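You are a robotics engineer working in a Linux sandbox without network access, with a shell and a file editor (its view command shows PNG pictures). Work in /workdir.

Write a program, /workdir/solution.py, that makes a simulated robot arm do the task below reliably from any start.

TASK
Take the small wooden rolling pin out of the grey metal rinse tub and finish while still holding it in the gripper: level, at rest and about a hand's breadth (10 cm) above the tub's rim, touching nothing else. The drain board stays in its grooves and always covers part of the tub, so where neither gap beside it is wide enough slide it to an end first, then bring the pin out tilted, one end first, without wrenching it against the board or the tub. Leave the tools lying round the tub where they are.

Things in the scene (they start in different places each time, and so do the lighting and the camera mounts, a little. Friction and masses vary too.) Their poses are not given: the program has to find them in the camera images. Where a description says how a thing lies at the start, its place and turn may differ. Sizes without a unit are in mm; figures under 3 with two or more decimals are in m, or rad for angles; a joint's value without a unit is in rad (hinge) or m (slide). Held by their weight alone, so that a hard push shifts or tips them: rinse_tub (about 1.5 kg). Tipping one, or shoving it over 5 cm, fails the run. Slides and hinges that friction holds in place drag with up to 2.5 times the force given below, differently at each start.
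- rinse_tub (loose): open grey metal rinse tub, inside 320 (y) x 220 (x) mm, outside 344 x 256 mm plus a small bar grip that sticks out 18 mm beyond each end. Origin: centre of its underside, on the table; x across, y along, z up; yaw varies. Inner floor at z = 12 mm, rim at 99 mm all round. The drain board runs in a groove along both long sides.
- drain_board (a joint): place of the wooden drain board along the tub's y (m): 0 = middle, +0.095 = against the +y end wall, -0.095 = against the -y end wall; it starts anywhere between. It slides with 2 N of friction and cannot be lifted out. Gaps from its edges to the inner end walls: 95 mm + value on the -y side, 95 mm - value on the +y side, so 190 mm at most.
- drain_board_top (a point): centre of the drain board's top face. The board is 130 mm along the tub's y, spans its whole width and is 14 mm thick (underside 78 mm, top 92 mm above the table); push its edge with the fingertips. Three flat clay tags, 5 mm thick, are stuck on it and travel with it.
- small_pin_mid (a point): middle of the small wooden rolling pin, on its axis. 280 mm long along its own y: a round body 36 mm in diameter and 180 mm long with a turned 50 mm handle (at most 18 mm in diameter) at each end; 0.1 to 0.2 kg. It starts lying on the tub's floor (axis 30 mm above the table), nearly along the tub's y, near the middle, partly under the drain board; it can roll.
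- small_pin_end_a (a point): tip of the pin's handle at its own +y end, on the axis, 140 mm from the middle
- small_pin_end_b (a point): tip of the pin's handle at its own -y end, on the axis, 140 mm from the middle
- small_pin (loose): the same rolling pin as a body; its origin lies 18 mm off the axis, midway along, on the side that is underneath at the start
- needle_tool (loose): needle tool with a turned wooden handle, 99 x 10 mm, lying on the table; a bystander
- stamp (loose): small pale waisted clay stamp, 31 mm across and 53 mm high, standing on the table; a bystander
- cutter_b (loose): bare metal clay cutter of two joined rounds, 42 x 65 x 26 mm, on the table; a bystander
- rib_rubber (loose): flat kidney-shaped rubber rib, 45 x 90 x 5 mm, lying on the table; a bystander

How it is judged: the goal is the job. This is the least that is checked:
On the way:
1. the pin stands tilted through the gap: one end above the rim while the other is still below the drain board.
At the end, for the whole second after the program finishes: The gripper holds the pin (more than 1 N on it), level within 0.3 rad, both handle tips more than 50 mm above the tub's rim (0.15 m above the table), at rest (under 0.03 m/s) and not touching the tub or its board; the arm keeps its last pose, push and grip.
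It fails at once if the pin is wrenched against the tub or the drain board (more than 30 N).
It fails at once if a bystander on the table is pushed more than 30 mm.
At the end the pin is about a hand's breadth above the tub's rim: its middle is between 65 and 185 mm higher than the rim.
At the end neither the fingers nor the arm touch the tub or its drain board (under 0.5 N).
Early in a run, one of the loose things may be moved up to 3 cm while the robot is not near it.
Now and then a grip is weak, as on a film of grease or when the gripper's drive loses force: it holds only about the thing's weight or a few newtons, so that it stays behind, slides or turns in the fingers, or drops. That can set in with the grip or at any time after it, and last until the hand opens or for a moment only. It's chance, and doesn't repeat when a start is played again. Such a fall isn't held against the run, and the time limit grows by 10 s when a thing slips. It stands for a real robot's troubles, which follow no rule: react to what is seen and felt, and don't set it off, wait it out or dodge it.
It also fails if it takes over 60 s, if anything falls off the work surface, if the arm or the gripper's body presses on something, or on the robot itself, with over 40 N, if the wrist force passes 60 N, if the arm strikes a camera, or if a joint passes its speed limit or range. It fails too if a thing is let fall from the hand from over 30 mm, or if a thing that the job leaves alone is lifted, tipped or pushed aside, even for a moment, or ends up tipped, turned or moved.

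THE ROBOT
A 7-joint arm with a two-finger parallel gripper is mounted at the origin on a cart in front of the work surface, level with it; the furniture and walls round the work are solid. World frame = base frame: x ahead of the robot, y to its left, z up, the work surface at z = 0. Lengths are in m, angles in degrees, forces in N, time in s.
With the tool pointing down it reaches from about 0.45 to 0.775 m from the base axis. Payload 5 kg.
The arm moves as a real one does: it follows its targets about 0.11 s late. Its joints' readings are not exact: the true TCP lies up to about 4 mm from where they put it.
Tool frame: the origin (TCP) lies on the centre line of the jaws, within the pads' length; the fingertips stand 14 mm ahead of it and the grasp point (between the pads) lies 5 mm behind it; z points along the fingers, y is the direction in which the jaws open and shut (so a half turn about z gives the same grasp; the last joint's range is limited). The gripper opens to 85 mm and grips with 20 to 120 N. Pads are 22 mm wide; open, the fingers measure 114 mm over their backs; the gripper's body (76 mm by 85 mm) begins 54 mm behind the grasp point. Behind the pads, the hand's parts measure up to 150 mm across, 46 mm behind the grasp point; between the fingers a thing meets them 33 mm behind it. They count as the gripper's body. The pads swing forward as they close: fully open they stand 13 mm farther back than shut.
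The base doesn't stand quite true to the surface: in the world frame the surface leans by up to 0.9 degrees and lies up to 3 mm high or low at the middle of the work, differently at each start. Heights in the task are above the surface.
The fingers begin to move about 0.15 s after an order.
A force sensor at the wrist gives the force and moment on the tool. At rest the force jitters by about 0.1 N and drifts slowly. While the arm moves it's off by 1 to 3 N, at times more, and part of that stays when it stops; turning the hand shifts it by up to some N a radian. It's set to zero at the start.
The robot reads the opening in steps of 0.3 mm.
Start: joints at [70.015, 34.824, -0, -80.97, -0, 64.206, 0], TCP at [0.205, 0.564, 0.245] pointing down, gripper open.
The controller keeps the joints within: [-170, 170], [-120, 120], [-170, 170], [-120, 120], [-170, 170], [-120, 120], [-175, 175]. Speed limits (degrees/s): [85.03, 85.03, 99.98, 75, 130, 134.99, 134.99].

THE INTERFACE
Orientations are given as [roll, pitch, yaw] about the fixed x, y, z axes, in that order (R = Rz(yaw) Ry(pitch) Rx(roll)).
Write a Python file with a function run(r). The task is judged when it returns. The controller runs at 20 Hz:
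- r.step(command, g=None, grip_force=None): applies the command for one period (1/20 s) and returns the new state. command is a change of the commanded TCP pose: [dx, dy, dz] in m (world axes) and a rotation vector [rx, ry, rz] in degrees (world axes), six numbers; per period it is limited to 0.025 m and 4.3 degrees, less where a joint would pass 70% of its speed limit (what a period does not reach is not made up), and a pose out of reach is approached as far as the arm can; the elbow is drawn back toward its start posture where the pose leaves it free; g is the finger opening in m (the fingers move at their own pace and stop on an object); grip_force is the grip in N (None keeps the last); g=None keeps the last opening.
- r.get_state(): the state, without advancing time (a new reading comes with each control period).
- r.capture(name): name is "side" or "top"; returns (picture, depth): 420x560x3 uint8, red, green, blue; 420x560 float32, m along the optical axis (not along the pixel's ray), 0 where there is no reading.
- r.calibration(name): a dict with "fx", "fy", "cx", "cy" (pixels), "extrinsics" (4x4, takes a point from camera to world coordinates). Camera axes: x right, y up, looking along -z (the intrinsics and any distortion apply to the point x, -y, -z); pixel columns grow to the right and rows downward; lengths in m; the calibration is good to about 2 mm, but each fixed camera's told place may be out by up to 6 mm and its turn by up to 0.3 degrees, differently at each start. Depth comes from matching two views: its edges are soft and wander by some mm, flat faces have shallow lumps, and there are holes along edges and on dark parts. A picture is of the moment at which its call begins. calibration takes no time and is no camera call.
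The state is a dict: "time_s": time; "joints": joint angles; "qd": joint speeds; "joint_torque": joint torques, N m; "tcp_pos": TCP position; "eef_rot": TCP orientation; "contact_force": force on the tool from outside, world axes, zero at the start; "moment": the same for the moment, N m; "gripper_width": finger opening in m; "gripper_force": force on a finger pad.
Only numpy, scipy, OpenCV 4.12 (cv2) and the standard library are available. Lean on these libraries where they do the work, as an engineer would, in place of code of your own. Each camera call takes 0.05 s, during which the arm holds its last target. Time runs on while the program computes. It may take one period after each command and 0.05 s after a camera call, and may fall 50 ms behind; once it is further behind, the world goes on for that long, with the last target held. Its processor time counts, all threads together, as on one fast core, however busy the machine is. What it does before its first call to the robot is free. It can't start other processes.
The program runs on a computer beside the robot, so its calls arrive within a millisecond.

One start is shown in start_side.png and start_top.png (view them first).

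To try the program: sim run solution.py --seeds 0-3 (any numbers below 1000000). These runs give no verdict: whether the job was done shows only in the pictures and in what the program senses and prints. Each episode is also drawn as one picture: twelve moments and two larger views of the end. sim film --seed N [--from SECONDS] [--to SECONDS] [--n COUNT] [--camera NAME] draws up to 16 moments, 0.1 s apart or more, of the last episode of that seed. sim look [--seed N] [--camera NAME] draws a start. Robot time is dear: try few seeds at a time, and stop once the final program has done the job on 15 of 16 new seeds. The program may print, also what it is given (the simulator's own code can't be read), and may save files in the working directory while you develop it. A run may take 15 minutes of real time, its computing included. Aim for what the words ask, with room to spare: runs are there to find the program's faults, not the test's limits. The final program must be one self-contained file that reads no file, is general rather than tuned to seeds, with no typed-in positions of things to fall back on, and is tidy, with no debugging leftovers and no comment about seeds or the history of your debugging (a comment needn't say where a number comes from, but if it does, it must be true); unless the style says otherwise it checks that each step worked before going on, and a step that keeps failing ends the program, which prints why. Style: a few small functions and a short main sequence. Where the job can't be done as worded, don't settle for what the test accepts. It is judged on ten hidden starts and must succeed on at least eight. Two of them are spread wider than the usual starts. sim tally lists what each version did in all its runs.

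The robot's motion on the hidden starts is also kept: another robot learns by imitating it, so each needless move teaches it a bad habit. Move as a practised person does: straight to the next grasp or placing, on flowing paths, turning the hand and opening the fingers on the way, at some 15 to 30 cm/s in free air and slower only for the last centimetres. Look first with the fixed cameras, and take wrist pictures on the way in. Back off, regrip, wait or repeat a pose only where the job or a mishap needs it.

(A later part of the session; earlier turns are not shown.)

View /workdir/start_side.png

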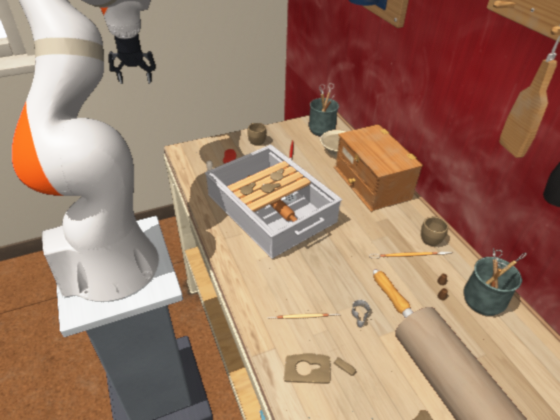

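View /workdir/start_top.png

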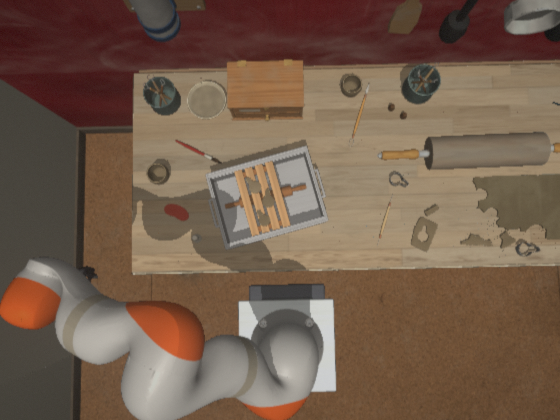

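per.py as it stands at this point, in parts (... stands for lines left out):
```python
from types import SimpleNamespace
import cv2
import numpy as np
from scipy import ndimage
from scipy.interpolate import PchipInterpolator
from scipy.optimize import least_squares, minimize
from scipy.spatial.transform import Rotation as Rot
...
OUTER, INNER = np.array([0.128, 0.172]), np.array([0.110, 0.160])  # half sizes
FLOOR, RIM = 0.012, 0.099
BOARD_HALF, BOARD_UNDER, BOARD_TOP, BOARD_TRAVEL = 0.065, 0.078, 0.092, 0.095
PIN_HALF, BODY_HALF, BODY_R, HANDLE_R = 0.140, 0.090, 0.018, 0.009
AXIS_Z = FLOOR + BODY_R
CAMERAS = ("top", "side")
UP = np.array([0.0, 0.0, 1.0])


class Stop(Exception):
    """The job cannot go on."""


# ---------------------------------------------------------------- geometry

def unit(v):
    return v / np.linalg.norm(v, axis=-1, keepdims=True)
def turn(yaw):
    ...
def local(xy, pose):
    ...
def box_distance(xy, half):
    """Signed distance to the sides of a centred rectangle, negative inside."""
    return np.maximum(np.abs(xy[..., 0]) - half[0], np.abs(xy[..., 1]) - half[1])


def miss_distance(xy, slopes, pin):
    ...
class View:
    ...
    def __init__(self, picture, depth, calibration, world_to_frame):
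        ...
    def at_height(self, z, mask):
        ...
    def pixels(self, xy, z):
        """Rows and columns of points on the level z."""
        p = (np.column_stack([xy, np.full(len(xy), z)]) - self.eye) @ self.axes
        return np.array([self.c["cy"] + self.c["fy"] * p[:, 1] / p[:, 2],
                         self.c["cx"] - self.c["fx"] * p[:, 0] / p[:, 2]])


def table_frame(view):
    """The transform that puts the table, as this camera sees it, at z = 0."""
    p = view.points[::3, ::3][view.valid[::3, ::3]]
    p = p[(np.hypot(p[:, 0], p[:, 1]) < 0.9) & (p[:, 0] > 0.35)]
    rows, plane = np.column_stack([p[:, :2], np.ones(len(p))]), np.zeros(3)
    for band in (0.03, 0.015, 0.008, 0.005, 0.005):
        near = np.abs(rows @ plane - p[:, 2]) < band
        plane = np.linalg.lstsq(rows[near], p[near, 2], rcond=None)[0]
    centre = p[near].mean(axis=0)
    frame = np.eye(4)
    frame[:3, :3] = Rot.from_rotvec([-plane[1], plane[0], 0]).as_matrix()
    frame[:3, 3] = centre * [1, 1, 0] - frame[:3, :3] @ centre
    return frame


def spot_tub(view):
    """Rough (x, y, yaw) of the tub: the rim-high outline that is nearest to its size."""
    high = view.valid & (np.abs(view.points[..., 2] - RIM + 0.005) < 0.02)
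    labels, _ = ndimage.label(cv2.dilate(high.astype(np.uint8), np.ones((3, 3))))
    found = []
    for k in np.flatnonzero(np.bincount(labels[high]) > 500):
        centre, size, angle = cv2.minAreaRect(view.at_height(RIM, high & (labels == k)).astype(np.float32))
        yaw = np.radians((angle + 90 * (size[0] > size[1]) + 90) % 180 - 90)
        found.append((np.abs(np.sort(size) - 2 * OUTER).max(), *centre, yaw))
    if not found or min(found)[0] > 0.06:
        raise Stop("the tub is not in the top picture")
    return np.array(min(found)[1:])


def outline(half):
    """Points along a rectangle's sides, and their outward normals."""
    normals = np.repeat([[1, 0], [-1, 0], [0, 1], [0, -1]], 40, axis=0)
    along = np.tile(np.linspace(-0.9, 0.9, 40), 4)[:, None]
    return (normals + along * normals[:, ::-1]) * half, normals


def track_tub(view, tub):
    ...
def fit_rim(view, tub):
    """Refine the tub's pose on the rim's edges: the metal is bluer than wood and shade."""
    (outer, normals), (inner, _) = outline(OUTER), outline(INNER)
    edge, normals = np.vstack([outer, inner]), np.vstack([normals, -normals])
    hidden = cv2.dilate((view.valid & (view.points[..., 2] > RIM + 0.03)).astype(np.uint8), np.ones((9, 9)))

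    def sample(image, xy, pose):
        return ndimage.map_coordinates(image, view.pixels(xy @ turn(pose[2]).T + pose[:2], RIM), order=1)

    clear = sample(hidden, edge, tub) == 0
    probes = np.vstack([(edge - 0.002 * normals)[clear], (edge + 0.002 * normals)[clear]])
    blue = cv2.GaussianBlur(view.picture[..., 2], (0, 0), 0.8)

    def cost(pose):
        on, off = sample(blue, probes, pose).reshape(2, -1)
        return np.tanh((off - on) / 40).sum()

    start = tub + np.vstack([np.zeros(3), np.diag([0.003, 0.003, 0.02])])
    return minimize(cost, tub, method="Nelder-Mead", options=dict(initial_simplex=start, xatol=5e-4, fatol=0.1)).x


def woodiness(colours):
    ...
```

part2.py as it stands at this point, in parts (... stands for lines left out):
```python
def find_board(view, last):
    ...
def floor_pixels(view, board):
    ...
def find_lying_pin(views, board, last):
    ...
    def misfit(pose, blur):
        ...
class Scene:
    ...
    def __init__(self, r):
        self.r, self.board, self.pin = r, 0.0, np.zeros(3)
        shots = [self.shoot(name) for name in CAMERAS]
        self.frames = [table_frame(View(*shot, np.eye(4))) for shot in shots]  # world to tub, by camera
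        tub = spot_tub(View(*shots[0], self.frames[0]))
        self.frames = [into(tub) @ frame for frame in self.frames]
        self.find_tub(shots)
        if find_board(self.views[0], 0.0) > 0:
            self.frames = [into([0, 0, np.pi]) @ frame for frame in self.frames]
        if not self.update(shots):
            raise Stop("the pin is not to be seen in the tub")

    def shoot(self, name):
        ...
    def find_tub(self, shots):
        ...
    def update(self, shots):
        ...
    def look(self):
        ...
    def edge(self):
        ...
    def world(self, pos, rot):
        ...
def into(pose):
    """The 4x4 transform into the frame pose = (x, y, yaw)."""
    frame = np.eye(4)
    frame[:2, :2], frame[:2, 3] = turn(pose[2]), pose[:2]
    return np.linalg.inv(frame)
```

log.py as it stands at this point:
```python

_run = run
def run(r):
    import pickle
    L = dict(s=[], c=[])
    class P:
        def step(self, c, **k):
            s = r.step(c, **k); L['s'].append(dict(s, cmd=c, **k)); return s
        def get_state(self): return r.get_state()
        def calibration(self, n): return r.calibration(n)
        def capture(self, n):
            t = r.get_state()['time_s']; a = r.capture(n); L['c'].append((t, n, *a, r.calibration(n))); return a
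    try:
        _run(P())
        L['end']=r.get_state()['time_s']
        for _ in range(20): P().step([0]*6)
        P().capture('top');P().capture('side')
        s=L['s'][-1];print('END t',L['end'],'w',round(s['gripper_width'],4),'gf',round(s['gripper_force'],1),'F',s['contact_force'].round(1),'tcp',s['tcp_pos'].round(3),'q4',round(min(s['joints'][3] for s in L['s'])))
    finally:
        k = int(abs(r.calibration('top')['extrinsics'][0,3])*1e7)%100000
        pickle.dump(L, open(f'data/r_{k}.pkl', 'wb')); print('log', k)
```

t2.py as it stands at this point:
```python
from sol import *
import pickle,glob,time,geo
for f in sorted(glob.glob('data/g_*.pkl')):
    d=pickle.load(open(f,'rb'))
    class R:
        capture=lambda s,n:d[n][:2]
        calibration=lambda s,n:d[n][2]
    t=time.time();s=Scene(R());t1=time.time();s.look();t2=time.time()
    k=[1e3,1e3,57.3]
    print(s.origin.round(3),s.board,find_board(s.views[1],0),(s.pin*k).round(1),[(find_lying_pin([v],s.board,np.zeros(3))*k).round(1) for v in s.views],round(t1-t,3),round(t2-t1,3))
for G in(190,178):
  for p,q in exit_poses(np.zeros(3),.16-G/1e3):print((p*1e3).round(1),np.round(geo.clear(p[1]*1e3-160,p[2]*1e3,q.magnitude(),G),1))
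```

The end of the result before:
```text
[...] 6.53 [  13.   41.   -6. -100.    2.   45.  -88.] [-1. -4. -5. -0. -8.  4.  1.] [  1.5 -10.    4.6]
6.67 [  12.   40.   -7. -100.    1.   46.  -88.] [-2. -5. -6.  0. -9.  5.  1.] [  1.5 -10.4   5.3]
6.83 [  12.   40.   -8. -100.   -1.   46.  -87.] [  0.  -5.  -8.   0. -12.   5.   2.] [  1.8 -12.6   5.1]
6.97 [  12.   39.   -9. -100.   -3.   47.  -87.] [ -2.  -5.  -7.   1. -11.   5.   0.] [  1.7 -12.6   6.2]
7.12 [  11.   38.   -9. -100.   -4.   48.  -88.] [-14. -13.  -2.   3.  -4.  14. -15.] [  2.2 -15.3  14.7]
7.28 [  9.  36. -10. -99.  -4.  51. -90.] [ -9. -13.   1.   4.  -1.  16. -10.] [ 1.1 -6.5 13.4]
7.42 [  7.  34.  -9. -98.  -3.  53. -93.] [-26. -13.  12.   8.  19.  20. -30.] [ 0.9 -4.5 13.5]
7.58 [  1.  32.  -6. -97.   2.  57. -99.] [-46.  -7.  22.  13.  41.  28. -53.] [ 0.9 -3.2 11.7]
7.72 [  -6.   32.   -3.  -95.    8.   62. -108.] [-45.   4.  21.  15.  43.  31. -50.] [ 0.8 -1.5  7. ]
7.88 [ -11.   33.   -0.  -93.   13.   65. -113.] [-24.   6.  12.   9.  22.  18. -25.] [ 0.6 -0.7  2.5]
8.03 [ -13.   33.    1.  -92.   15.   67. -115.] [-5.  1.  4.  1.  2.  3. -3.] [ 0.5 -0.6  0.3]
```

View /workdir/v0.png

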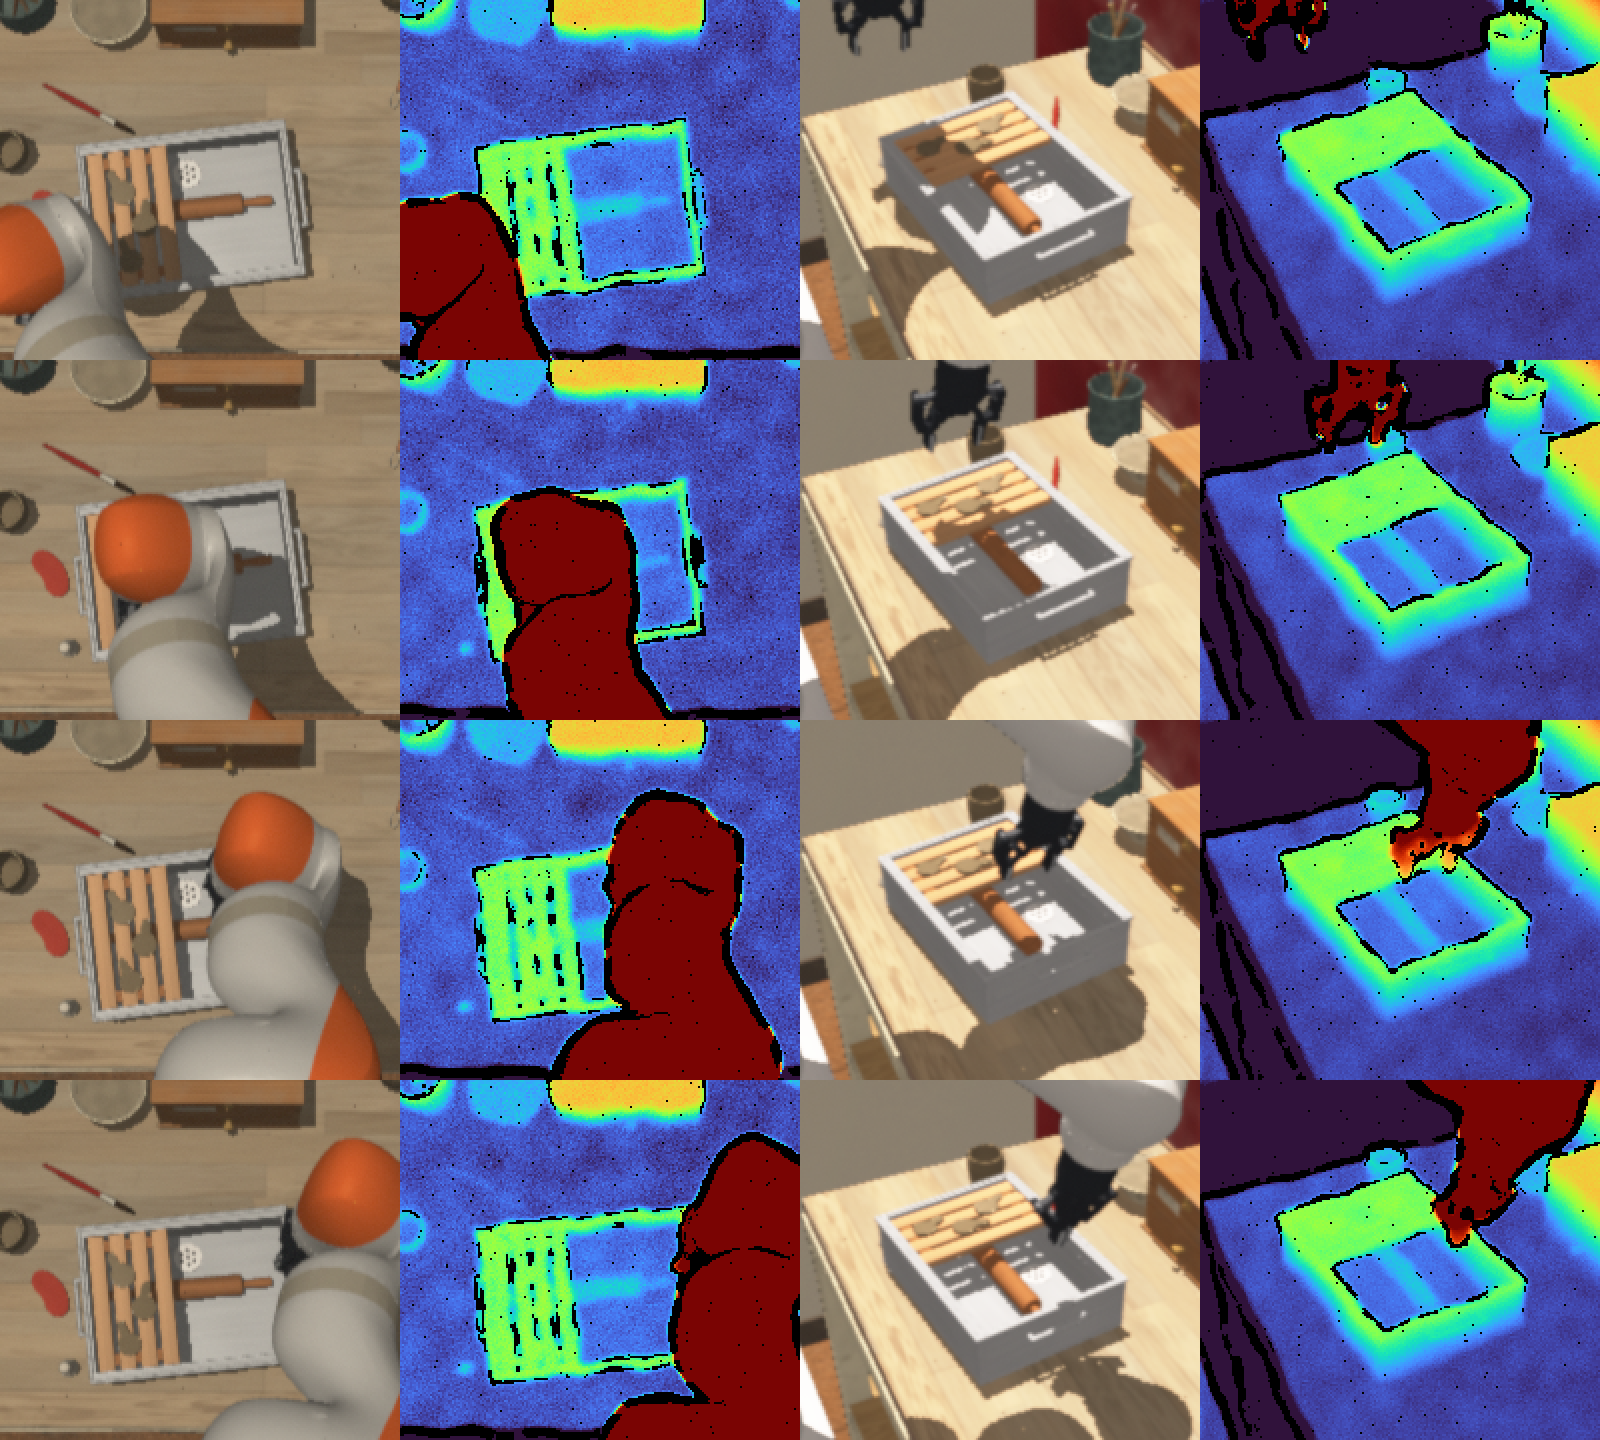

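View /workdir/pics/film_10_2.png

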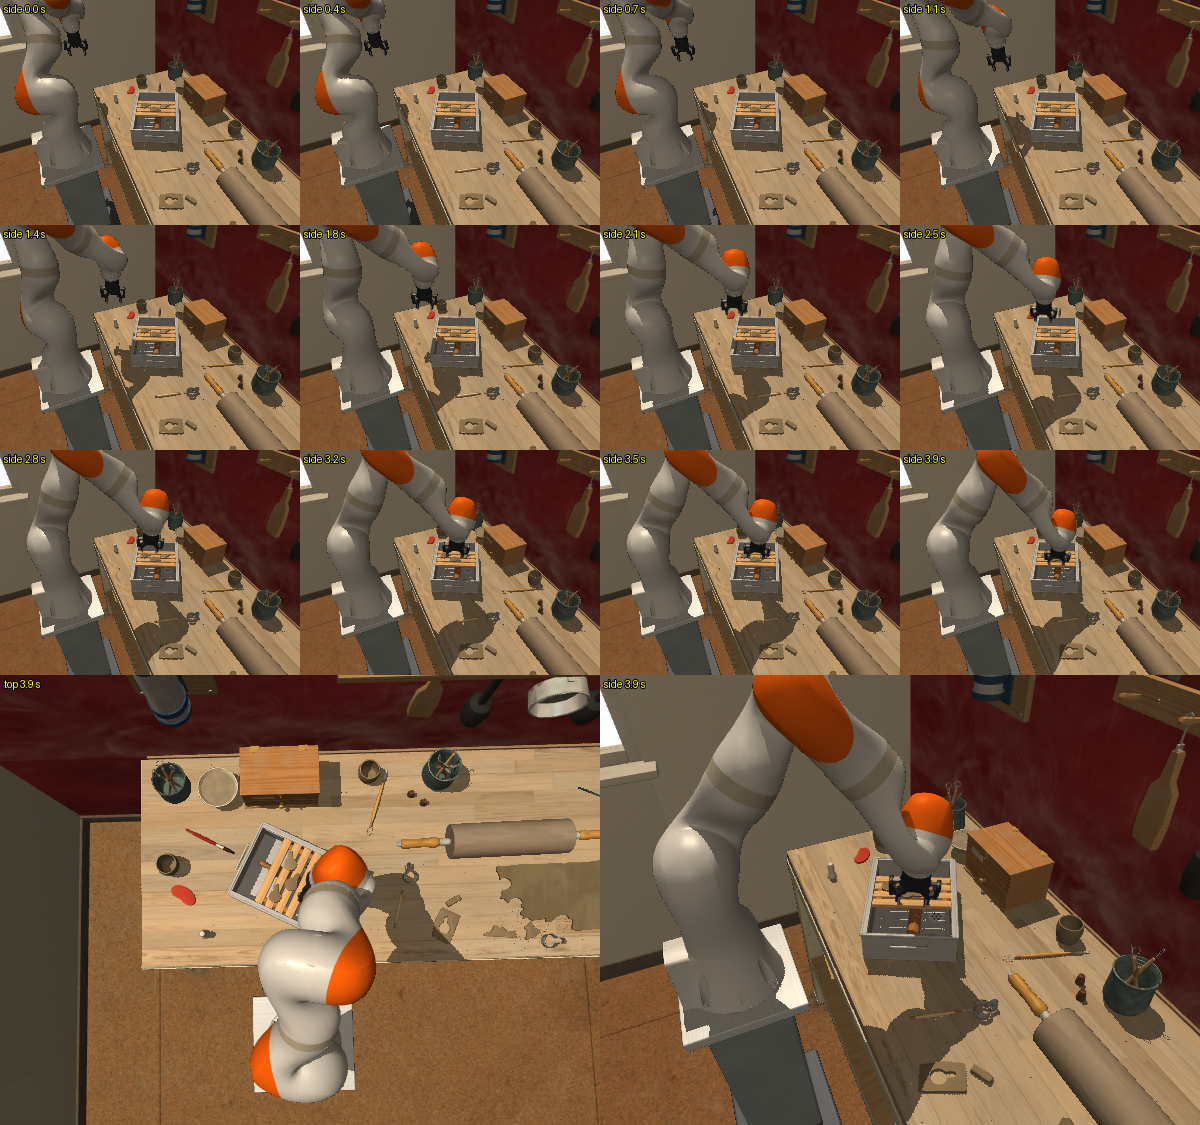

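```bash
cd /workdir; cat > solution.py <<'E'
"""Take the rolling pin out of the rinse tub: slide the drain board aside, then thread the pin out tilted.

Lengths are in m and angles in rad. Planning is done in the tub's frame: x across, y along it toward
the wider gap, z up from the table. A pin pose is (x, y, z of its middle, yaw, tilt).
"""
import cv2
import numpy as np
from scipy import ndimage
from scipy.interpolate import interp1d
from scipy.optimize import least_squares, minimize
from scipy.spatial.transform import Rotation as Rot

cv2.setNumThreads(1)

OUTER, INNER = np.array([0.128, 0.172]), np.array([0.110, 0.160])  # the tub's half sizes
FLOOR, RIM = 0.012, 0.099
BOARD_HALF, BOARD_UNDER, BOARD_TOP, BOARD_TRAVEL = 0.065, 0.078, 0.092, 0.095
PIN_HALF, BODY_HALF, BODY_R, HANDLE_R = 0.140, 0.090, 0.018, 0.009
AXIS_Z = FLOOR + BODY_R
CAMERAS = ("top", "side")
ACROSS, ALONG, UP = np.eye(3)

DT, LAG = 0.05, 0.11
FAST, MEDIUM, SLOW, CREEP, ACCEL = 0.27, 0.14, 0.05, 0.025, 0.7
RADIAN = 0.3  # the length of path that takes as long as a turn of one radian
SHOULDER, WRIST_BACK, MIN_REACH = 0.36 * UP, 0.285, 0.425
LEAN = np.radians(17)  # the hand leans away from the board, to reach the pin's middle
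OPENING, GRIP, LIGHT_GRIP = 0.066, 60, 20
WIDE_ENOUGH = 0.180
# The way out: distance of the pin's middle from the end wall, tilt in degrees, speed on the way there.
EXIT = [(0.153, 8, MEDIUM), (0.146, 14.5, MEDIUM), (0.141, 18.3, 0.07), (0.122, 20, 0.09),
        (0.090, 25, MEDIUM), (0.058, 34, 0.2)]


class Stop(Exception):
    """The job cannot go on."""


# ------------------------------------------------------------------ geometry

def turn(yaw):
    return np.array([[np.cos(yaw), -np.sin(yaw)], [np.sin(yaw), np.cos(yaw)]])


def into(pose):
    """The 4x4 transform into the frame pose = (x, y, yaw)."""
    frame = np.eye(4)
    frame[:2, :2], frame[:2, 3] = turn(pose[2]), pose[:2]
    return np.linalg.inv(frame)


def box_distance(xy, half):
    """Signed distance to the sides of a centred rectangle, negative inside."""
    return np.maximum(np.abs(xy[..., 0]) - half[0], np.abs(xy[..., 1]) - half[1])


def outline(half):
    """Points along a rectangle's sides, and their outward normals."""
    normals = np.repeat([[1, 0], [-1, 0], [0, 1], [0, -1]], 40, axis=0)
    along = np.tile(np.linspace(-0.9, 0.9, 40), 4)[:, None]
    return (normals + along * normals[:, ::-1]) * half, normals


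def attitude(pin):
    return Rot.from_euler("ZX", pin[3:])


def on_floor(pin):
    return box_distance(pin, INNER) < 0 and pin[2] < AXIS_Z + 0.015


# ---------------------------------------------------------------- perception

class View:
    """The part of a picture within reach of a frame's origin, with each pixel's ray and point in that frame."""

    def __init__(self, shot, frame, reach=0.36):
        picture, depth, self.c = shot
        pose = frame @ self.c["extrinsics"]
        self.axes, self.eye, self.corner = pose[:3, :3], pose[:3, 3], np.zeros((2, 1))
        half = reach * self.c["fx"] / np.linalg.norm(self.eye)
        window = np.maximum(self.pixels(np.zeros((1, 2)), RIM) + [-half, half], 0).astype(int)
        self.corner, self.crop = window[:, :1], (slice(*window[0]), slice(*window[1]))
        self.colour, depth = picture[self.crop].astype(np.float32), depth[self.crop]
        v, u = np.indices(depth.shape) + self.corner[..., None]
        rays = np.dstack([(u - self.c["cx"]) / self.c["fx"], (self.c["cy"] - v) / self.c["fy"], -np.ones(u.shape)])
        self.rays = cv2.transform(rays, self.axes)
        self.points = self.eye + self.rays * depth[..., None]
        self.depth, self.valid, self.z = depth, depth > 0, self.points[..., 2]
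        self.hidden = ndimage.maximum_filter(self.valid & (self.z > RIM + 0.025), 7)
        red, blue = self.colour[..., 0], self.colour[..., 2]
        self.warmth = (red - blue) / (red + 10)

    def pixels(self, xy, z):
        """Rows and columns of points on the level z."""
        p = (np.column_stack([xy, np.full(len(xy), z)]) - self.eye) @ self.axes
        return np.array([self.c["cy"] + self.c["fy"] * p[:, 1] / p[:, 2],
                         self.c["cx"] - self.c["fx"] * p[:, 0] / p[:, 2]]) - self.corner

    def on_rim(self, image, xy):
        """An image's values at points on the rim's level."""
        return ndimage.map_coordinates(image, self.pixels(xy, RIM), order=1)

    def at_level(self, z):
        """Where each pixel's ray crosses the level z."""
        return self.eye[:2] + self.rays[..., :2] * ((z - self.eye[2]) / self.rays[..., 2:])

    def wood(self):
        """How much warmer than the tub's metal each pixel is: 0.3 and more for wood."""
        return self.warmth - np.median(self.on_rim(self.warmth, outline((OUTER + INNER) / 2)[0]))

    def in_tub(self):
        return self.valid & ~self.hidden & (box_distance(self.at_level(RIM), INNER) < -0.002)

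    def on_board(self, board):
        return np.logical_or(*(box_distance(self.at_level(z) - [0, board], (OUTER[0], BOARD_HALF)) < 0.006
                               for z in (BOARD_UNDER, BOARD_TOP)))


def table_frame(view):
    """The transform that puts the table, as this camera sees it, at z = 0."""
    p = view.points[::3, ::3][view.valid[::3, ::3]]
    p = p[(np.hypot(p[:, 0], p[:, 1]) < 0.9) & (p[:, 0] > 0.35)]
    rows, plane = np.column_stack([p[:, :2], np.ones(len(p))]), np.zeros(3)
    for band in (0.03, 0.015, 0.008, 0.005, 0.005):
        near = np.abs(rows @ plane - p[:, 2]) < band
        plane = np.linalg.lstsq(rows[near], p[near, 2], rcond=None)[0]
    centre, frame = p[near].mean(axis=0), np.eye(4)
    frame[:3, :3] = Rot.from_rotvec([-plane[1], plane[0], 0]).as_matrix()
    frame[:3, 3] = centre * [1, 1, 0] - frame[:3, :3] @ centre
    return frame


def spot_tub(view):
    """Rough (x, y, yaw) of the tub: the rim-high outline that is nearest to its size."""
    high = view.valid & (np.abs(view.z - BOARD_TOP) < 0.02)
    labels, xy = ndimage.label(ndimage.maximum_filter(high, 3))[0][high], view.at_level(RIM)[high]
    found = []
    for k in np.flatnonzero(np.bincount(labels) > 500):
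        centre, size, angle = cv2.minAreaRect(xy[labels == k].astype(np.float32))
        yaw = np.radians((angle + 90 * (size[0] > size[1]) + 90) % 180 - 90)
        found.append((np.abs(np.sort(size) - 2 * OUTER).max(), *centre, yaw))
    if not found or min(found)[0] > 0.08:
        raise Stop("the tub is not in the top picture")
    return min(found)[1:]


def track_tub(view):
    """(x, y, yaw) of a tub near the view's origin: roughly by the rim's relief, then by its edges' colour."""
    relief = np.where(view.valid & ~view.hidden, np.clip(view.z / RIM - 0.5, -0.3, 0.3), 0)
    cell, reach = 0.003, 20
    grid = cell * np.dstack(np.mgrid[-70:71, -85:86])
    core = grid[reach:-reach, reach:-reach]
    model = (box_distance(core, INNER) > 0) * np.where(box_distance(core, OUTER) < 0, 1.0, -0.5)
    seen = view.on_rim(relief, grid.reshape(-1, 2)).reshape(grid.shape[:2])
    match = cv2.matchTemplate(np.float32(seen), np.float32(model), cv2.TM_CCORR)
    rough = np.append(cell * (np.array(np.unravel_index(match.argmax(), match.shape)) - reach), 0)

    (outer, normals), (inner, _) = outline(OUTER), outline(INNER)
    edge, normals = np.vstack([outer, inner]), np.vstack([normals, -normals])
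    clear = view.on_rim(np.float32(view.hidden), edge + rough[:2]) == 0
    probes = np.vstack([(edge - 0.002 * normals)[clear], (edge + 0.002 * normals)[clear]])
    blue = cv2.GaussianBlur(view.colour[..., 2], (0, 0), 0.8)  # the rim is bluer than wood and shade

    def cost(pose):
        on, off = view.on_rim(blue, probes @ turn(pose[2]).T + pose[:2]).reshape(2, -1)
        return np.tanh((off - on) / 40).sum()

    rough = min((rough + [0, 0, yaw] for yaw in np.linspace(-0.2, 0.2, 21)), key=cost)
    simplex = rough + np.vstack([np.zeros(3), np.diag([0.003, 0.003, 0.02])])
    return minimize(cost, rough, method="Nelder-Mead", options=dict(initial_simplex=simplex, xatol=5e-4, fatol=0.1)).x


def find_board(views):
    """The board's place along the tub: where it covers the most high wood and the least else."""
    places = np.linspace(-BOARD_TRAVEL, BOARD_TRAVEL, 191)
    bins, score = np.append(-1, places), 0
    for view in views:
        seen = view.in_tub()
        votes = np.where((view.wood() > 0.18) & (view.z > 0.05), 1, -1)[seen]
        low, high = np.sort([view.at_level(z)[seen][:, 1] for z in (BOARD_UNDER, BOARD_TOP)], axis=0)
        score += np.cumsum(np.histogram(low - BOARD_HALF, bins, weights=votes)[0]
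                           - np.histogram(high + BOARD_HALF, bins, weights=votes)[0])
    return places[ndimage.gaussian_filter1d(np.float32(score), 1.0).argmax()]


def miss_distance(xy, slopes, pose):
    """How far rays (their place at the axis' level, their slope) pass outside a pin lying at (x, y, yaw)."""
    (x, y), (a, b) = ((xy - pose[:2]) @ turn(pose[2])).T, (slopes @ turn(pose[2])).T
    across, along = np.abs(x) / np.sqrt(1 + a * a), np.abs(y - x * a * b / (1 + a * a))
    misses = []
    for radius, half in ((BODY_R, BODY_HALF), (HANDLE_R, PIN_HALF)):
        chord = np.sqrt(np.maximum(radius ** 2 - across ** 2, 0) / (1 + a * a))
        misses.append(np.maximum(across - radius, along - np.abs(b) * chord - half))
    return np.minimum(*misses)


def find_lying_pin(views, board, last):
    """Fit the pin's outline to the wood seen through the gaps; None if it isn't lying on the tub's floor."""
    samples = []
    for view in views:
        seen = view.in_tub() & ~view.on_board(board) & (view.z < BOARD_UNDER)
        rays = view.rays[seen]
        samples.append((view.at_level(AXIS_Z)[seen], rays[:, :2] / rays[:, 2:],
                        np.clip((view.wood()[seen] - 0.07) / 0.35, 0, 1)))
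    xy, slopes, wood = map(np.concatenate, zip(*samples))
    if (wood > 0.5).sum() < 60:
        return None
    last = last[[0, 1, 3]]
    offsets = (xy - last[:2]) @ turn(last[2])[:, 0]
    shift = np.median(offsets[wood > 0.5])
    pose, near = last + [shift, 0, 0], (np.abs(offsets - shift) < 0.045) | (wood > 0.5)
    xy, slopes, wood = xy[near], slopes[near], wood[near]

    def misfit(pose, blur):
        drawn = 0.5 - 0.5 * np.tanh(miss_distance(xy, slopes, pose) / blur)
        return np.append(drawn - wood, (pose - last) * [10, 60, 5])  # what is hidden stays as last seen

    for blur in (0.007, 0.002):
        pose = least_squares(misfit, pose, args=(blur,), x_scale=[1, 1, 10], method="lm", ftol=1e-4).x
    if np.mean(miss_distance(xy, slopes, pose)[wood > 0.5] < 0.006) < 0.85:
        return None
    return np.array([*pose[:2], AXIS_Z, pose[2], 0])


def find_loose_pin(views, board, first_depths):
    """The pin in any pose, from the thick wood that is neither table, board nor furniture; None if unseen."""
    points = []
    for view, first in zip(views, first_depths):
        new = (box_distance(view.points, OUTER) < 0) | (view.depth < first[view.crop] - 0.015)
        board_wood = view.on_board(board) & (view.z < RIM + 0.005)
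        paint = view.colour[..., 1] < 0.45 * view.colour[..., 0]
        wood = view.valid & new & ~board_wood & ~paint & (view.wood() > 0.3) & (view.z > 0.012) & (view.z < 0.36)
        body = ndimage.minimum_filter(ndimage.maximum_filter(wood, 3), 9) & wood
        rays = view.rays[body]
        points.append(view.points[body] + 0.8 * BODY_R * rays / np.linalg.norm(rays, axis=1, keepdims=True))
    points = np.vstack(points)
    for band in (0.03, 0.015, 0.012):
        if len(points) < 40:
            return None
        axis, centre = cv2.fitLine(np.float32(points), cv2.DIST_L1, 0, 1e-4, 1e-3).reshape(2, 3).astype(float)
        points = points[np.linalg.norm(np.cross(points - centre, axis), axis=1) < band]
    if len(points) < 40:
        return None
    axis *= np.sign(axis[2] if abs(axis[2]) > 0.15 else axis[1])
    low, high = np.percentile((points - centre) @ axis, [2, 98])
    middle = min((low + high) / 2, high - 0.85 * BODY_HALF)  # only the lower end can be under the board
    return np.array([*(centre + middle * axis), np.arctan2(-axis[0], axis[1]), np.arcsin(axis[2])])


class Scene:
    """Tub, board and pin as last seen. Each camera has its own frame on the tub, which cancels its mount's error."""

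    def __init__(self, r):
        self.r, self.shots = r, {}
        shots = [self.shoot(name) for name in CAMERAS]
        self.first_depths = [shot[1] for shot in shots]
        tables = [table_frame(View(shot, np.eye(4), 1.0)) for shot in shots]
        rough = into(spot_tub(View(shots[0], tables[0], 1.0)))
        self.frames = [into(track_tub(View(shot, rough @ table))) @ rough @ table for shot, table in zip(shots, tables)]
        self.board = find_board(self.views()[:1])
        self.move_frame([0, 0, np.pi * (self.board > 0)])
        self.board = -abs(self.board)
        self.pin = find_lying_pin(self.views()[:1], self.board, np.zeros(5))
        if self.pin is None:
            raise Stop("the pin is not to be seen in the tub")

    def shoot(self, name):
        self.shots[name] = (*self.r.capture(name), self.r.calibration(name))
        return self.shots[name]

    def views(self, reach=0.24):
        return [View(self.shots[name], frame, reach) for name, frame in zip(CAMERAS, self.frames)]

    def move_frame(self, pose):
        self.frames = [into(pose) @ frame for frame in self.frames]
        poses = np.linalg.inv(self.frames)
        self.rot = Rot.from_matrix(poses[:, :3, :3]).mean()
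        self.origin = poses[:, :3, 3].mean(axis=0) * [1, 1, 0.5]  # z = 0 is as good a guess as the cameras'

    def review(self):
        """Bring the scene up to date with the last pictures; True if something has moved."""
        tub = track_tub(View(self.shots["side"], self.frames[1], 0.3))  # the arm hides least from the side
        moved = (np.abs(tub) > [0.002, 0.002, 0.015]).any()
        if moved:
            self.move_frame(tub)
        views = self.views()
        board = find_board(views)
        if abs(board - self.board) > 0.004:
            self.board, moved = board, True
        pin = find_lying_pin(views, self.board, self.pin)
        if pin is not None:
            changed = np.abs(pin - self.pin) > [0.004, 0.007, 0, 0.06, 0]
            self.pin, moved = np.where(changed, pin, self.pin), moved or changed.any()
        return moved

    def look(self):
        for name in CAMERAS:
            self.shoot(name)
        return self.review()

    def loose_pin(self):
        return find_loose_pin(self.views(0.45), self.board, self.first_depths)

    @property
    def edge(self):
        return self.board + BOARD_HALF

    def world(self, pos, rot):
        return self.origin + self.rot.apply(pos), self.rot * rot

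    def local(self, pos):
        return self.rot.inv().apply(pos - self.origin)


# -------------------------------------------------------------------- motion

class Arm:
    """The robot's last state and commanded pose."""

    def __init__(self, r):
        self.r, self.state = r, r.get_state()
        self.pos, self.rot = self.measured()
        self.start_rot = self.rot

    def measured(self):
        return np.array(self.state["tcp_pos"]), Rot.from_euler("xyz", self.state["eef_rot"], degrees=True)

    @property
    def force(self):
        return np.array(self.state["contact_force"])

    def has_pin(self):
        return abs(self.state["gripper_width"] - 2 * BODY_R) < 0.006

    def holds_firmly(self):
        return self.has_pin() and self.state["gripper_force"] > GRIP / 3

    def feeler(self, limit):
        """A test for whether the wrist force has changed by more than limit from now."""
        before = self.force
        return lambda: np.linalg.norm(self.force - before) > limit

    def step(self, pos, rot, **fingers):
        self.state = self.r.step([*(pos - self.pos), *(rot * self.rot.inv()).as_rotvec(degrees=True)], **fingers)
        self.pos, self.rot = pos, rot

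    def wait(self, seconds, **fingers):
        for _ in range(round(seconds / DT)):
            self.step(self.pos, self.rot, **fingers)

    def glide(self, way, until=lambda: False, **fingers):
        """Flow along waypoints (position, rotation, speed on the way there); False if until() cut it short."""
        pos, rot = self.pos, self.rot
        knots = np.array([np.zeros(6)] + [[*(p - pos), *(RADIAN * (q * rot.inv()).as_rotvec())] for p, q, _ in way])
        for k in timed_path(knots, [w[2] for w in way]):
            self.step(pos + k[:3], Rot.from_rotvec(k[3:] / RADIAN) * rot, **fingers)
            if until():
                return False
        return True

    def halt(self):
        """Take back the part of the command that the arm has not yet followed."""
        self.step(*self.measured())


def timed_path(knots, speeds):
    """One point per period along a polyline with rounded corners, within the legs' speeds and ACCEL."""
    legs = np.diff(knots, axis=0)
    cuts = legs * np.minimum(0.5, 0.04 / (np.linalg.norm(legs, axis=1, keepdims=True) + 1e-9))
    t = np.linspace(0, 1, 16, endpoint=False)[:, None]
    pieces, limits, start = [], [], knots[0]
    for i, corner in enumerate(knots[1:-1]):
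        enter, leave = corner - cuts[i], corner + cuts[i + 1]
        pieces += [start + t * (enter - start), (1 - t) ** 2 * enter + 2 * t * (1 - t) * corner + t ** 2 * leave]
        limits += [speeds[i]] * 24 + [speeds[i + 1]] * 8
        start = leave
    path = np.vstack(pieces + [start + t * (knots[-1] - start), knots[-1]])
    marks = np.append(0, np.cumsum(np.linalg.norm(np.diff(path, axis=0), axis=1) + 1e-9))
    s = np.linspace(0, marks[-1], 300)
    limit = np.interp(s, marks, limits + [speeds[-1]] * 17)
    limit[[0, -1]] = 0
    speed = np.sqrt((limit ** 2 + 2 * ACCEL * np.abs(s - s[:, None])).min(axis=1))
    times = np.append(0, np.cumsum(2 * np.diff(s) / (speed[1:] + speed[:-1])))
    ticks = np.linspace(0, times[-1], int(times[-1] / DT) + 2)[1:]
    return interp1d(marks, path, axis=0)(np.interp(ticks, times, s))


# ------------------------------------------------------------------ planning

def hand_rotation(scene, arm, base, lean, roll):
    """The hand, relative to base: jaws across its y, leaning toward its +y and rolled about it."""
    options = [Rot.from_euler("YXZ", [roll, np.pi - lean, spin]) for spin in (np.pi / 2, -np.pi / 2)]
    return min(options, key=lambda q: (scene.rot * base * q * arm.start_rot.inv()).magnitude())


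def too_close(pos, rot):
    """How much nearer to the shoulder a pose would bring the wrist than the elbow can fold."""
    return max(0, MIN_REACH - np.linalg.norm(pos - WRIST_BACK * rot.apply(UP) - SHOULDER))


def threading_height(tilt, edge):
    """Height of the tilted pin's middle that leaves equal room to the floor and to the board (edge: from the middle)."""
    along = np.linspace(-PIN_HALF, PIN_HALF, 281)
    radius, c, s = np.where(np.abs(along) <= BODY_HALF, BODY_R, HANDLE_R), np.cos(tilt), np.sin(tilt)
    covered = (along * c - radius * s < edge + 0.002) | (along == -PIN_HALF)
    return (FLOOR - (along * s - radius * c).min() + BOARD_UNDER - (along * s + radius * c)[covered].max()) / 2


def over_tub(pin, height):
    """The pin level and lengthwise over the board and the end wall, which would catch it."""
    return np.array([np.clip(pin[0], -0.03, 0.03), 0.05, RIM + height, np.pi * round(pin[3] / np.pi), 0])


def way_out(pin, edge):
    """Pin poses and speeds from where it rests to a hand's breadth over the rim."""
    route = [(pin, SLOW)]
    low_end = pin[:3] - PIN_HALF * attitude(pin).apply(ALONG)
    if box_distance(pin, INNER) < 0 and low_end[2] < BOARD_UNDER and low_end[1] < edge + 0.01:
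        x, yaw = np.clip(pin[0], -0.03, 0.03), np.clip(pin[3], -0.2, 0.2)
        for distance, degrees, speed in EXIT:
            y, tilt = INNER[1] - distance * np.cos(yaw) - HANDLE_R * abs(np.sin(yaw)), np.radians(degrees)
            z = threading_height(tilt, (edge - y) / np.cos(yaw))
            if on_floor(pin) or (y > pin[1] and z > pin[2] + 0.005):
                route.append((np.array([x - (y - pin[1]) * np.tan(yaw), y, z, yaw, tilt]), speed))
    last = route[-1][0]
    rise = max(RIM + 0.02 - last[2] + 0.6 * PIN_HALF * np.sin(last[4]), 0.03)
    return route + [(last * [1, 1, 1, 1, 0.85] + [0, 0, rise, 0, 0], FAST), (over_tub(last, 0.11), FAST)]


class Grasp:
    """How the hand is to hold the pin, and the pin's route out of the tub."""

    def __init__(self, scene, arm):
        self.scene, pin = scene, scene.pin.copy()
        lean, self.opening, self.hold = np.clip(pin[4], 0, LEAN), OPENING, np.zeros(3)
        if on_floor(pin):
            # Near a side wall the hand stays inboard and opens wider; the closing jaws roll the pin in.
            inboard = np.clip(abs(pin[0]) - 0.025, 0, 0.017)
            pin[0] -= np.sign(pin[0]) * inboard
            lean, self.opening = LEAN, min(OPENING + 2 * inboard, 0.085)
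            self.hold[1] = max(0, scene.edge + 0.033 - pin[1])
        self.route = way_out(pin, scene.edge)
        for roll in sorted(np.radians(np.arange(-15, 16, 3)), key=abs):
            self.hand = hand_rotation(scene, arm, attitude(pin), lean, roll)
            raised = min(0.004 + 0.025 * abs(np.sin(roll)), 0.008)  # keeps the fingertips off the floor
            self.hold[[0, 2]] = raised * np.sin(roll), raised * np.cos(roll)
            if self.clears_walls(pin) and not any(too_close(*self.pose(p)) for p, _ in self.route):
                return
        raise Stop("the hand cannot get at the pin where it lies")

    def pose(self, pin, back=0.0):
        """The hand's world pose with the pin at this pose, drawn back along the fingers."""
        rot = attitude(pin) * self.hand
        return self.scene.world(pin[:3] + attitude(pin).apply(self.hold) - back * rot.apply(UP), rot)

    def way(self, route):
        return [(*self.pose(pin), speed) for pin, speed in route]

    def clears_walls(self, pin):
        pos, rot = self.pose(pin)
        knuckles = self.scene.local(pos + rot.apply([[0, 0.075, -0.051], [0, -0.075, -0.051]]))
        return not on_floor(pin) or np.abs(knuckles[:, 0]).max() < INNER[0] - 0.006


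# --------------------------------------------------------------------- steps

def way_above(scene, arm, pos, rot):
    """Waypoints to a pose over the tub, first rising clear of the rim if the hand is low and has far to go."""
    here = scene.local(arm.pos)
    low = here[2] < RIM + 0.03 and np.linalg.norm((pos - arm.pos)[:2]) > 0.07
    return [(arm.pos + (RIM + 0.06 - here[2]) * UP, arm.rot, MEDIUM)] * int(low) + [(pos, rot, FAST)]


def reach_in(scene, arm, way, opening):
    """Go down into the tub, with a last glance before the rim; False if things have moved or are in the way."""
    bumped = arm.feeler(9)
    due = list(CAMERAS) if on_floor(scene.pin) and scene.local(arm.pos)[2] > RIM + 0.1 else []

    def trouble():
        if due and np.linalg.norm(arm.pos - way[0][0]) < 0.1 * len(due) - 0.06:
            scene.shoot(due.pop(0))
            return not due and scene.review()
        return bumped()

    if arm.glide(way, trouble, g=opening):
        return True
    if bumped():
        arm.halt()
        if np.linalg.norm(arm.pos - way[-1][0]) < 0.005:
            return True
        print("the hand met something on its way in")
        survey(scene, arm)
    return False


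def slide_board(scene, arm):
    """Push the board's edge with the fingertips until it is felt to meet the end wall."""
    x, z = np.clip(scene.pin[0], -0.02, 0.02), BOARD_UNDER + 0.002
    start, end = scene.edge + 0.028, BOARD_HALF - BOARD_TRAVEL + 0.012
    rot = min((hand_rotation(scene, arm, Rot.identity(), LEAN, roll) for roll in np.radians([0, 6, -6, 12, -12])),
              key=lambda q: max(too_close(*scene.world([x, y, z], q)) for y in (start, end)))

    def at(y, speed, height=z):
        return *scene.world([x, y, height], rot), speed

    above = scene.local(arm.pos)[2] > RIM
    if above and not reach_in(scene, arm, [at(start + 0.012, FAST, RIM + 0.06), at(start, MEDIUM)], OPENING):
        return
    drags = []

    def stopped():
        drags.append(arm.force @ scene.rot.apply(ALONG))
        return drags[-1] - drags[0] > 7

    if not arm.glide([at(min(end + 0.012, start), MEDIUM), at(end - 0.005, CREEP)], stopped):
        arm.halt()
    scene.look()


def grip(arm):
    """Close on the pin, giving way upward if the fingertips press on what it lies on; True if the grip is firm."""
    before, firm = arm.force, 0
    for _ in range(20):
        give = np.clip((arm.force[2] - before[2] - 4) * 1e-4, 0, 0.0008)
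        arm.step(arm.pos + give * UP, arm.rot, g=0, grip_force=GRIP)
        firm = firm + 1 if arm.holds_firmly() else 0
        if firm == 3:
            return True
    return False


def reach_pin(scene, arm, grasp):
    """Bring the open fingers round the pin, straight from the board's edge if they are already in the tub."""
    pin = grasp.route[0][0]
    way = [(*grasp.pose(pin, 0.02), MEDIUM), (*grasp.pose(pin), SLOW)]
    if scene.local(arm.pos)[2] > RIM:
        way.insert(0, (*grasp.pose(pin, max(RIM + 0.065 - pin[2], 0.06)), FAST))
    else:
        way.insert(0, (*grasp.pose(pin, 0.045), MEDIUM))
    return reach_in(scene, arm, way, grasp.opening)


def carry(arm, grasp, route):
    """Take the pin along a route; False as soon as the grip weakens or the pin catches."""
    caught = arm.feeler(10)
    if arm.glide(grasp.way(route), lambda: caught() or not arm.holds_firmly()):
        return True
    print("the pin caught on something" if caught() else "the grip gave way")
    arm.halt()
    return False


def hold_level(scene, arm, grasp):
    """Check by eye that the pin is level in the hand, and turn the hand to make up for a turn in the fingers."""
    goal = grasp.route[-1][0]
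    for _ in range(2):
        arm.wait(LAG)
        for name in CAMERAS:
            scene.shoot(name)
        pin = scene.loose_pin()
        arm.wait(DT)
        if pin is None or not arm.holds_firmly():
            return False
        if abs(pin[4]) < 0.12:
            return abs(pin[2] - goal[2]) < 0.03
        print("the pin has turned in the fingers")
        goal = goal - [0, 0, 0, 0, pin[4] * np.sign(np.cos(pin[3] - goal[3]))]
        if abs(goal[4]) > 0.7 or not carry(arm, grasp, [(goal, MEDIUM)]):
            return False
    return False


def set_down(scene, arm, grasp):
    """Lay a badly held pin back, or across the tub if it is already out, and open; True if it is between the fingers."""
    pins = [pin for pin, _ in grasp.route]
    passed = [pin for pin in pins if grasp.pose(pin)[0][2] < arm.pos[2] - 0.002] or pins[:1]
    if len(passed) >= len(pins) - 1:
        passed = [over_tub(pins[-1], HANDLE_R), over_tub(pins[-1], 0.06)]
    route = [(pin, 0.1) for pin in passed[:0:-1]] + [(passed[0], SLOW)]
    landed = arm.feeler(8)
    if arm.has_pin() and not arm.glide(grasp.way(route), lambda: landed() or not arm.has_pin(), grip_force=LIGHT_GRIP):
        arm.halt()
    placed = arm.has_pin() and np.linalg.norm(arm.pos - grasp.pose(passed[0])[0]) < 0.004
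    arm.wait(0.4, g=OPENING)
    grasp.route = way_out(passed[0], scene.edge)
    return placed


def survey(scene, arm):
    """After a mishap, take the hand out of the top camera's way and find everything anew."""
    rot = scene.rot * hand_rotation(scene, arm, Rot.identity(), LEAN, 0)
    aside = scene.origin + scene.rot.apply([0, 0.2, RIM + 0.15])
    aside[:2] *= max(1, 0.52 / np.linalg.norm(aside[:2]))
    rise = max(RIM + 0.1 - scene.local(arm.pos)[2], 0.03)
    arm.glide([(arm.pos - rise * arm.rot.apply(UP), arm.rot, MEDIUM), (aside, rot, FAST)], g=OPENING)
    arm.wait(2 * LAG)
    scene.look()
    arm.pos, arm.rot = arm.measured()
    pin = scene.loose_pin()
    if pin is None or on_floor(pin):
        pin = find_lying_pin(scene.views(), scene.board, scene.pin if pin is None else pin)
    if pin is None:
        raise Stop("the pin is nowhere to be seen")
    scene.pin = pin


def lift_out(scene, arm, grasp):
    """Grip the pin and bring it out, gripping anew where it can be set down; True once it is held level."""
    for _ in range(3):
        if grip(arm) and carry(arm, grasp, grasp.route[1:]) and hold_level(scene, arm, grasp):
            return True
        weak = not arm.holds_firmly()
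        if not (set_down(scene, arm, grasp) and weak):
            break
    survey(scene, arm)
    return False


def run(r):
    try:
        scene, arm = Scene(r), Arm(r)
        for _ in range(8):
            if on_floor(scene.pin) and INNER[1] - scene.edge < WIDE_ENOUGH:
                slide_board(scene, arm)
                continue
            grasp = Grasp(scene, arm)
            if reach_pin(scene, arm, grasp) and lift_out(scene, arm, grasp):
                print("done: the pin is held level above the tub")
                return
        raise Stop("the board or the pin would not come after repeated tries")
    except Stop as reason:
        print("stopped:", reason)
E
cat > log.py <<'E'

_run = run
def run(r):
    import pickle
    np.set_printoptions(suppress=True,linewidth=200)
    k = int(abs(r.calibration('top')['extrinsics'][0,3])*1e7)%100000
    f=open(f'data/r_{k}.pkl','wb');print('log',k);S=[]
    def put(x): pickle.dump(x,f);f.flush()
    class P:
        def step(self, c, **k):
            k=HOOK(r,k) if 'HOOK' in globals() else k
            s = r.step(c, **k); S.append(s);put(dict(s, cmd=c, **k)); return SHOOK(s) if 'SHOOK' in globals() else s
        def get_state(self): return r.get_state()
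        def calibration(self, n): return r.calibration(n)
        def capture(self, n):
            t = r.get_state()['time_s']; a = r.capture(n); put((t, n, *a, r.calibration(n))); return a
    K=[1e3,1e3,1e3,57.3,57.3];G=globals();sc=[]
    T=lambda:round(r.get_state()['time_s'],2)
    def wrap(n):
        fn=G[n]
        def w(*a,**k):
            i=len(S);t=T();o=fn(*a,**k)
            F=np.array([s['contact_force'] for s in S[max(i-1,0):]]);print(f' {n} {t}-{T()} ->',o,'dF',np.linalg.norm(F-F[0],axis=1).max().round(1),'w',round(S[-1]['gripper_width']*1e3,1));return o
        G[n]=w
    for n in 'slide_board reach_pin grip carry set_down survey'.split():wrap(n)
    def wm(n):
        fn=getattr(Scene,n)
        def w(s,*a):
            o=fn(s,*a);sc[:]=[s]
            if n=='loose_pin':print('   loose',T(),None if o is None else (o*K).round(1))
            else:print('  ',n,T(),o,(s.origin*1e3).round(1),s.rot.as_euler('xyz',degrees=True)[2].round(1),'board',round(s.board*1e3),(s.pin*K).round(1))
            return o
        setattr(Scene,n,w)
    for n in('__init__','review','loose_pin'):wm(n)
    _run(P());t=T()
    for _ in range(20): P().step([0]*6)
    if sc:sc[0].shoot('top');sc[0].shoot('side');sc[0].loose_pin()
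    s=S[-1];print('END t',t,'w',round(s['gripper_width'],4),'gf',round(s['gripper_force'],1),'tcp',s['tcp_pos'].round(3),'qmax',np.abs([s['joints'] for s in S]).max(0).round())
E
cat > ld.py <<'E'
import pickle,numpy as np
np.set_printoptions(suppress=True,linewidth=200)
def load(k):
    L=dict(s=[],c=[]);f=open(f'data/r_{k}.pkl','rb')
    while 1:
        try:x=pickle.load(f)
        except Exception:return L
        L['s' if isinstance(x,dict) else 'c'].append(x)
E
cat > t2.py <<'E'
from solution import *
import pickle,glob,time,geo
np.set_printoptions(suppress=True,linewidth=200)
K=[1e3,1e3,1e3,57.3,57.3]
for f in sorted(glob.glob('data/g_*.pkl')):
    d=pickle.load(open(f,'rb'))
    class R:
        capture=lambda s,n:d[n][:2]
        calibration=lambda s,n:d[n][2]
        get_state=lambda s:d['s']
    t=time.time();s=Scene(R());t1=time.time();m=s.look();t2=time.time();g=Grasp(s,Arm(R()));t3=time.time();l=s.loose_pin()
    print(s.origin.round(3),m,np.round([s.board,find_board(s.views()[1:])],3),(s.pin*K).round(1),l if l is None else (l*K).round(1),np.diff([t,t1,t2,t3,time.time()]).round(3))
L=pickle.load(open('data/r_48845.pkl','rb'))
for i in(2,4,6,8):
    for c in L['c'][i:i+2]:d[c[1]]=c[2:]
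    print(s.look(),[find_board([v]).round(3) for v in s.views()],[(lambda p:p if p is None else (p*K).round(1))(find_lying_pin([v],s.board,s.pin)) for v in s.views()])
for G in(190,180):
  for y0 in(-.015,0,.015):
    r=way_out(np.array([0,y0,.03,0,0]),.16-G/1e3);k=np.array([p*[1,1,1,.3,.3] for p,_ in r]);P=timed_path(k,[v/4 for _,v in r[1:]])
    C=np.array(geo.clear(P[:,1]*1e3-160,P[:,2]*1e3,P[:,4]/.3,G));print(G,y0,C[:,25:].min(1).round(1),(P[C[:,25:].argmin(1)+25,4]/.3*57.3).round(),len(P)/80)
E
python3 t2.py; sed -i 's/^L=pickle.*argv.*/from ld import load;L=load(sys.argv[1])/' tr.py
```

```text
[0.479 0.141 0.002] False [-0.084 -0.082] [-24.6   0.8  30.   15.6   0. ] None [0.077 0.02  0.001 0.018]
[0.512 0.019 0.001] False [-0.018 -0.023] [-13.1   6.5  30.   -1.9   0. ] [-11.6   8.6  42.9  -1.   -5.7] [0.064 0.019 0.001 0.018]
[ 0.539  0.019 -0.002] False [-0.035 -0.033] [-6.5  7.7 30.   0.3  0. ] None [0.056 0.019 0.001 0.016]
[ 0.499  0.019 -0.001] False [-0.076 -0.076] [-5.9 -3.7 30.   1.6  0. ] [-6.1  0.6 26.1  1.5  4.9] [0.059 0.019 0.001 0.017]
[0.485 0.007 0.001] False [-0.02  -0.023] [ 8.5 -7.  30.   3.1  0. ] [13.2 -0.2 42.1  7.2 -6.9] [0.059 0.02  0.001 0.019]
[0.477 0.111 0.   ] False [-0.093 -0.095] [-11.   -5.   30.   -1.1   0. ] [-7.8 -3.  36.5 -0.8 -0.2] [0.056 0.02  0.001 0.018]
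False [np.float64(-0.092), np.float64(-0.095)] [array([-9.2, -5.3, 30. , -0.9,  0. ]), array([ -8.8, -12.4,  30. ,  -1. ,   0. ])]
False [np.float64(-0.093), np.float64(-0.095)] [array([-13.3,  -6.4,  30. ,  -2.7,   0. ]), array([-8.5, -6.8, 30. , -1.5,  0. ])]
False [np.float64(-0.092), np.float64(-0.095)] [array([-8.6, -5. , 30. , -2.5,  0. ]), array([-10.8, -10.3,  30. ,  -1.3,   0. ])]
True [np.float64(-0.093), np.float64(-0.095)] [array([-16.2,  -4.5,  30. ,  -1.3,   0. ]), array([-17.4, -10.7,  30. ,  -1.5,   0. ])]
190 -0.015 [5.6 5.4 5.8] [18. 30. 17.] 2.6
190 0 [5.6 5.5 5.8] [18. 30. 17.] 2.5625
190 0.015 [5.6 5.5 5.8] [18. 30. 17.] 2.5625
180 -0.015 [ 4.1 -3.1  5. ] [18. 31. 18.] 2.6
180 0 [ 4.1 -3.5  5. ] [18. 30. 18.] 2.5625
180 0.015 [ 4.1 -3.3  5. ] [18. 30. 18.] 2.5625
```

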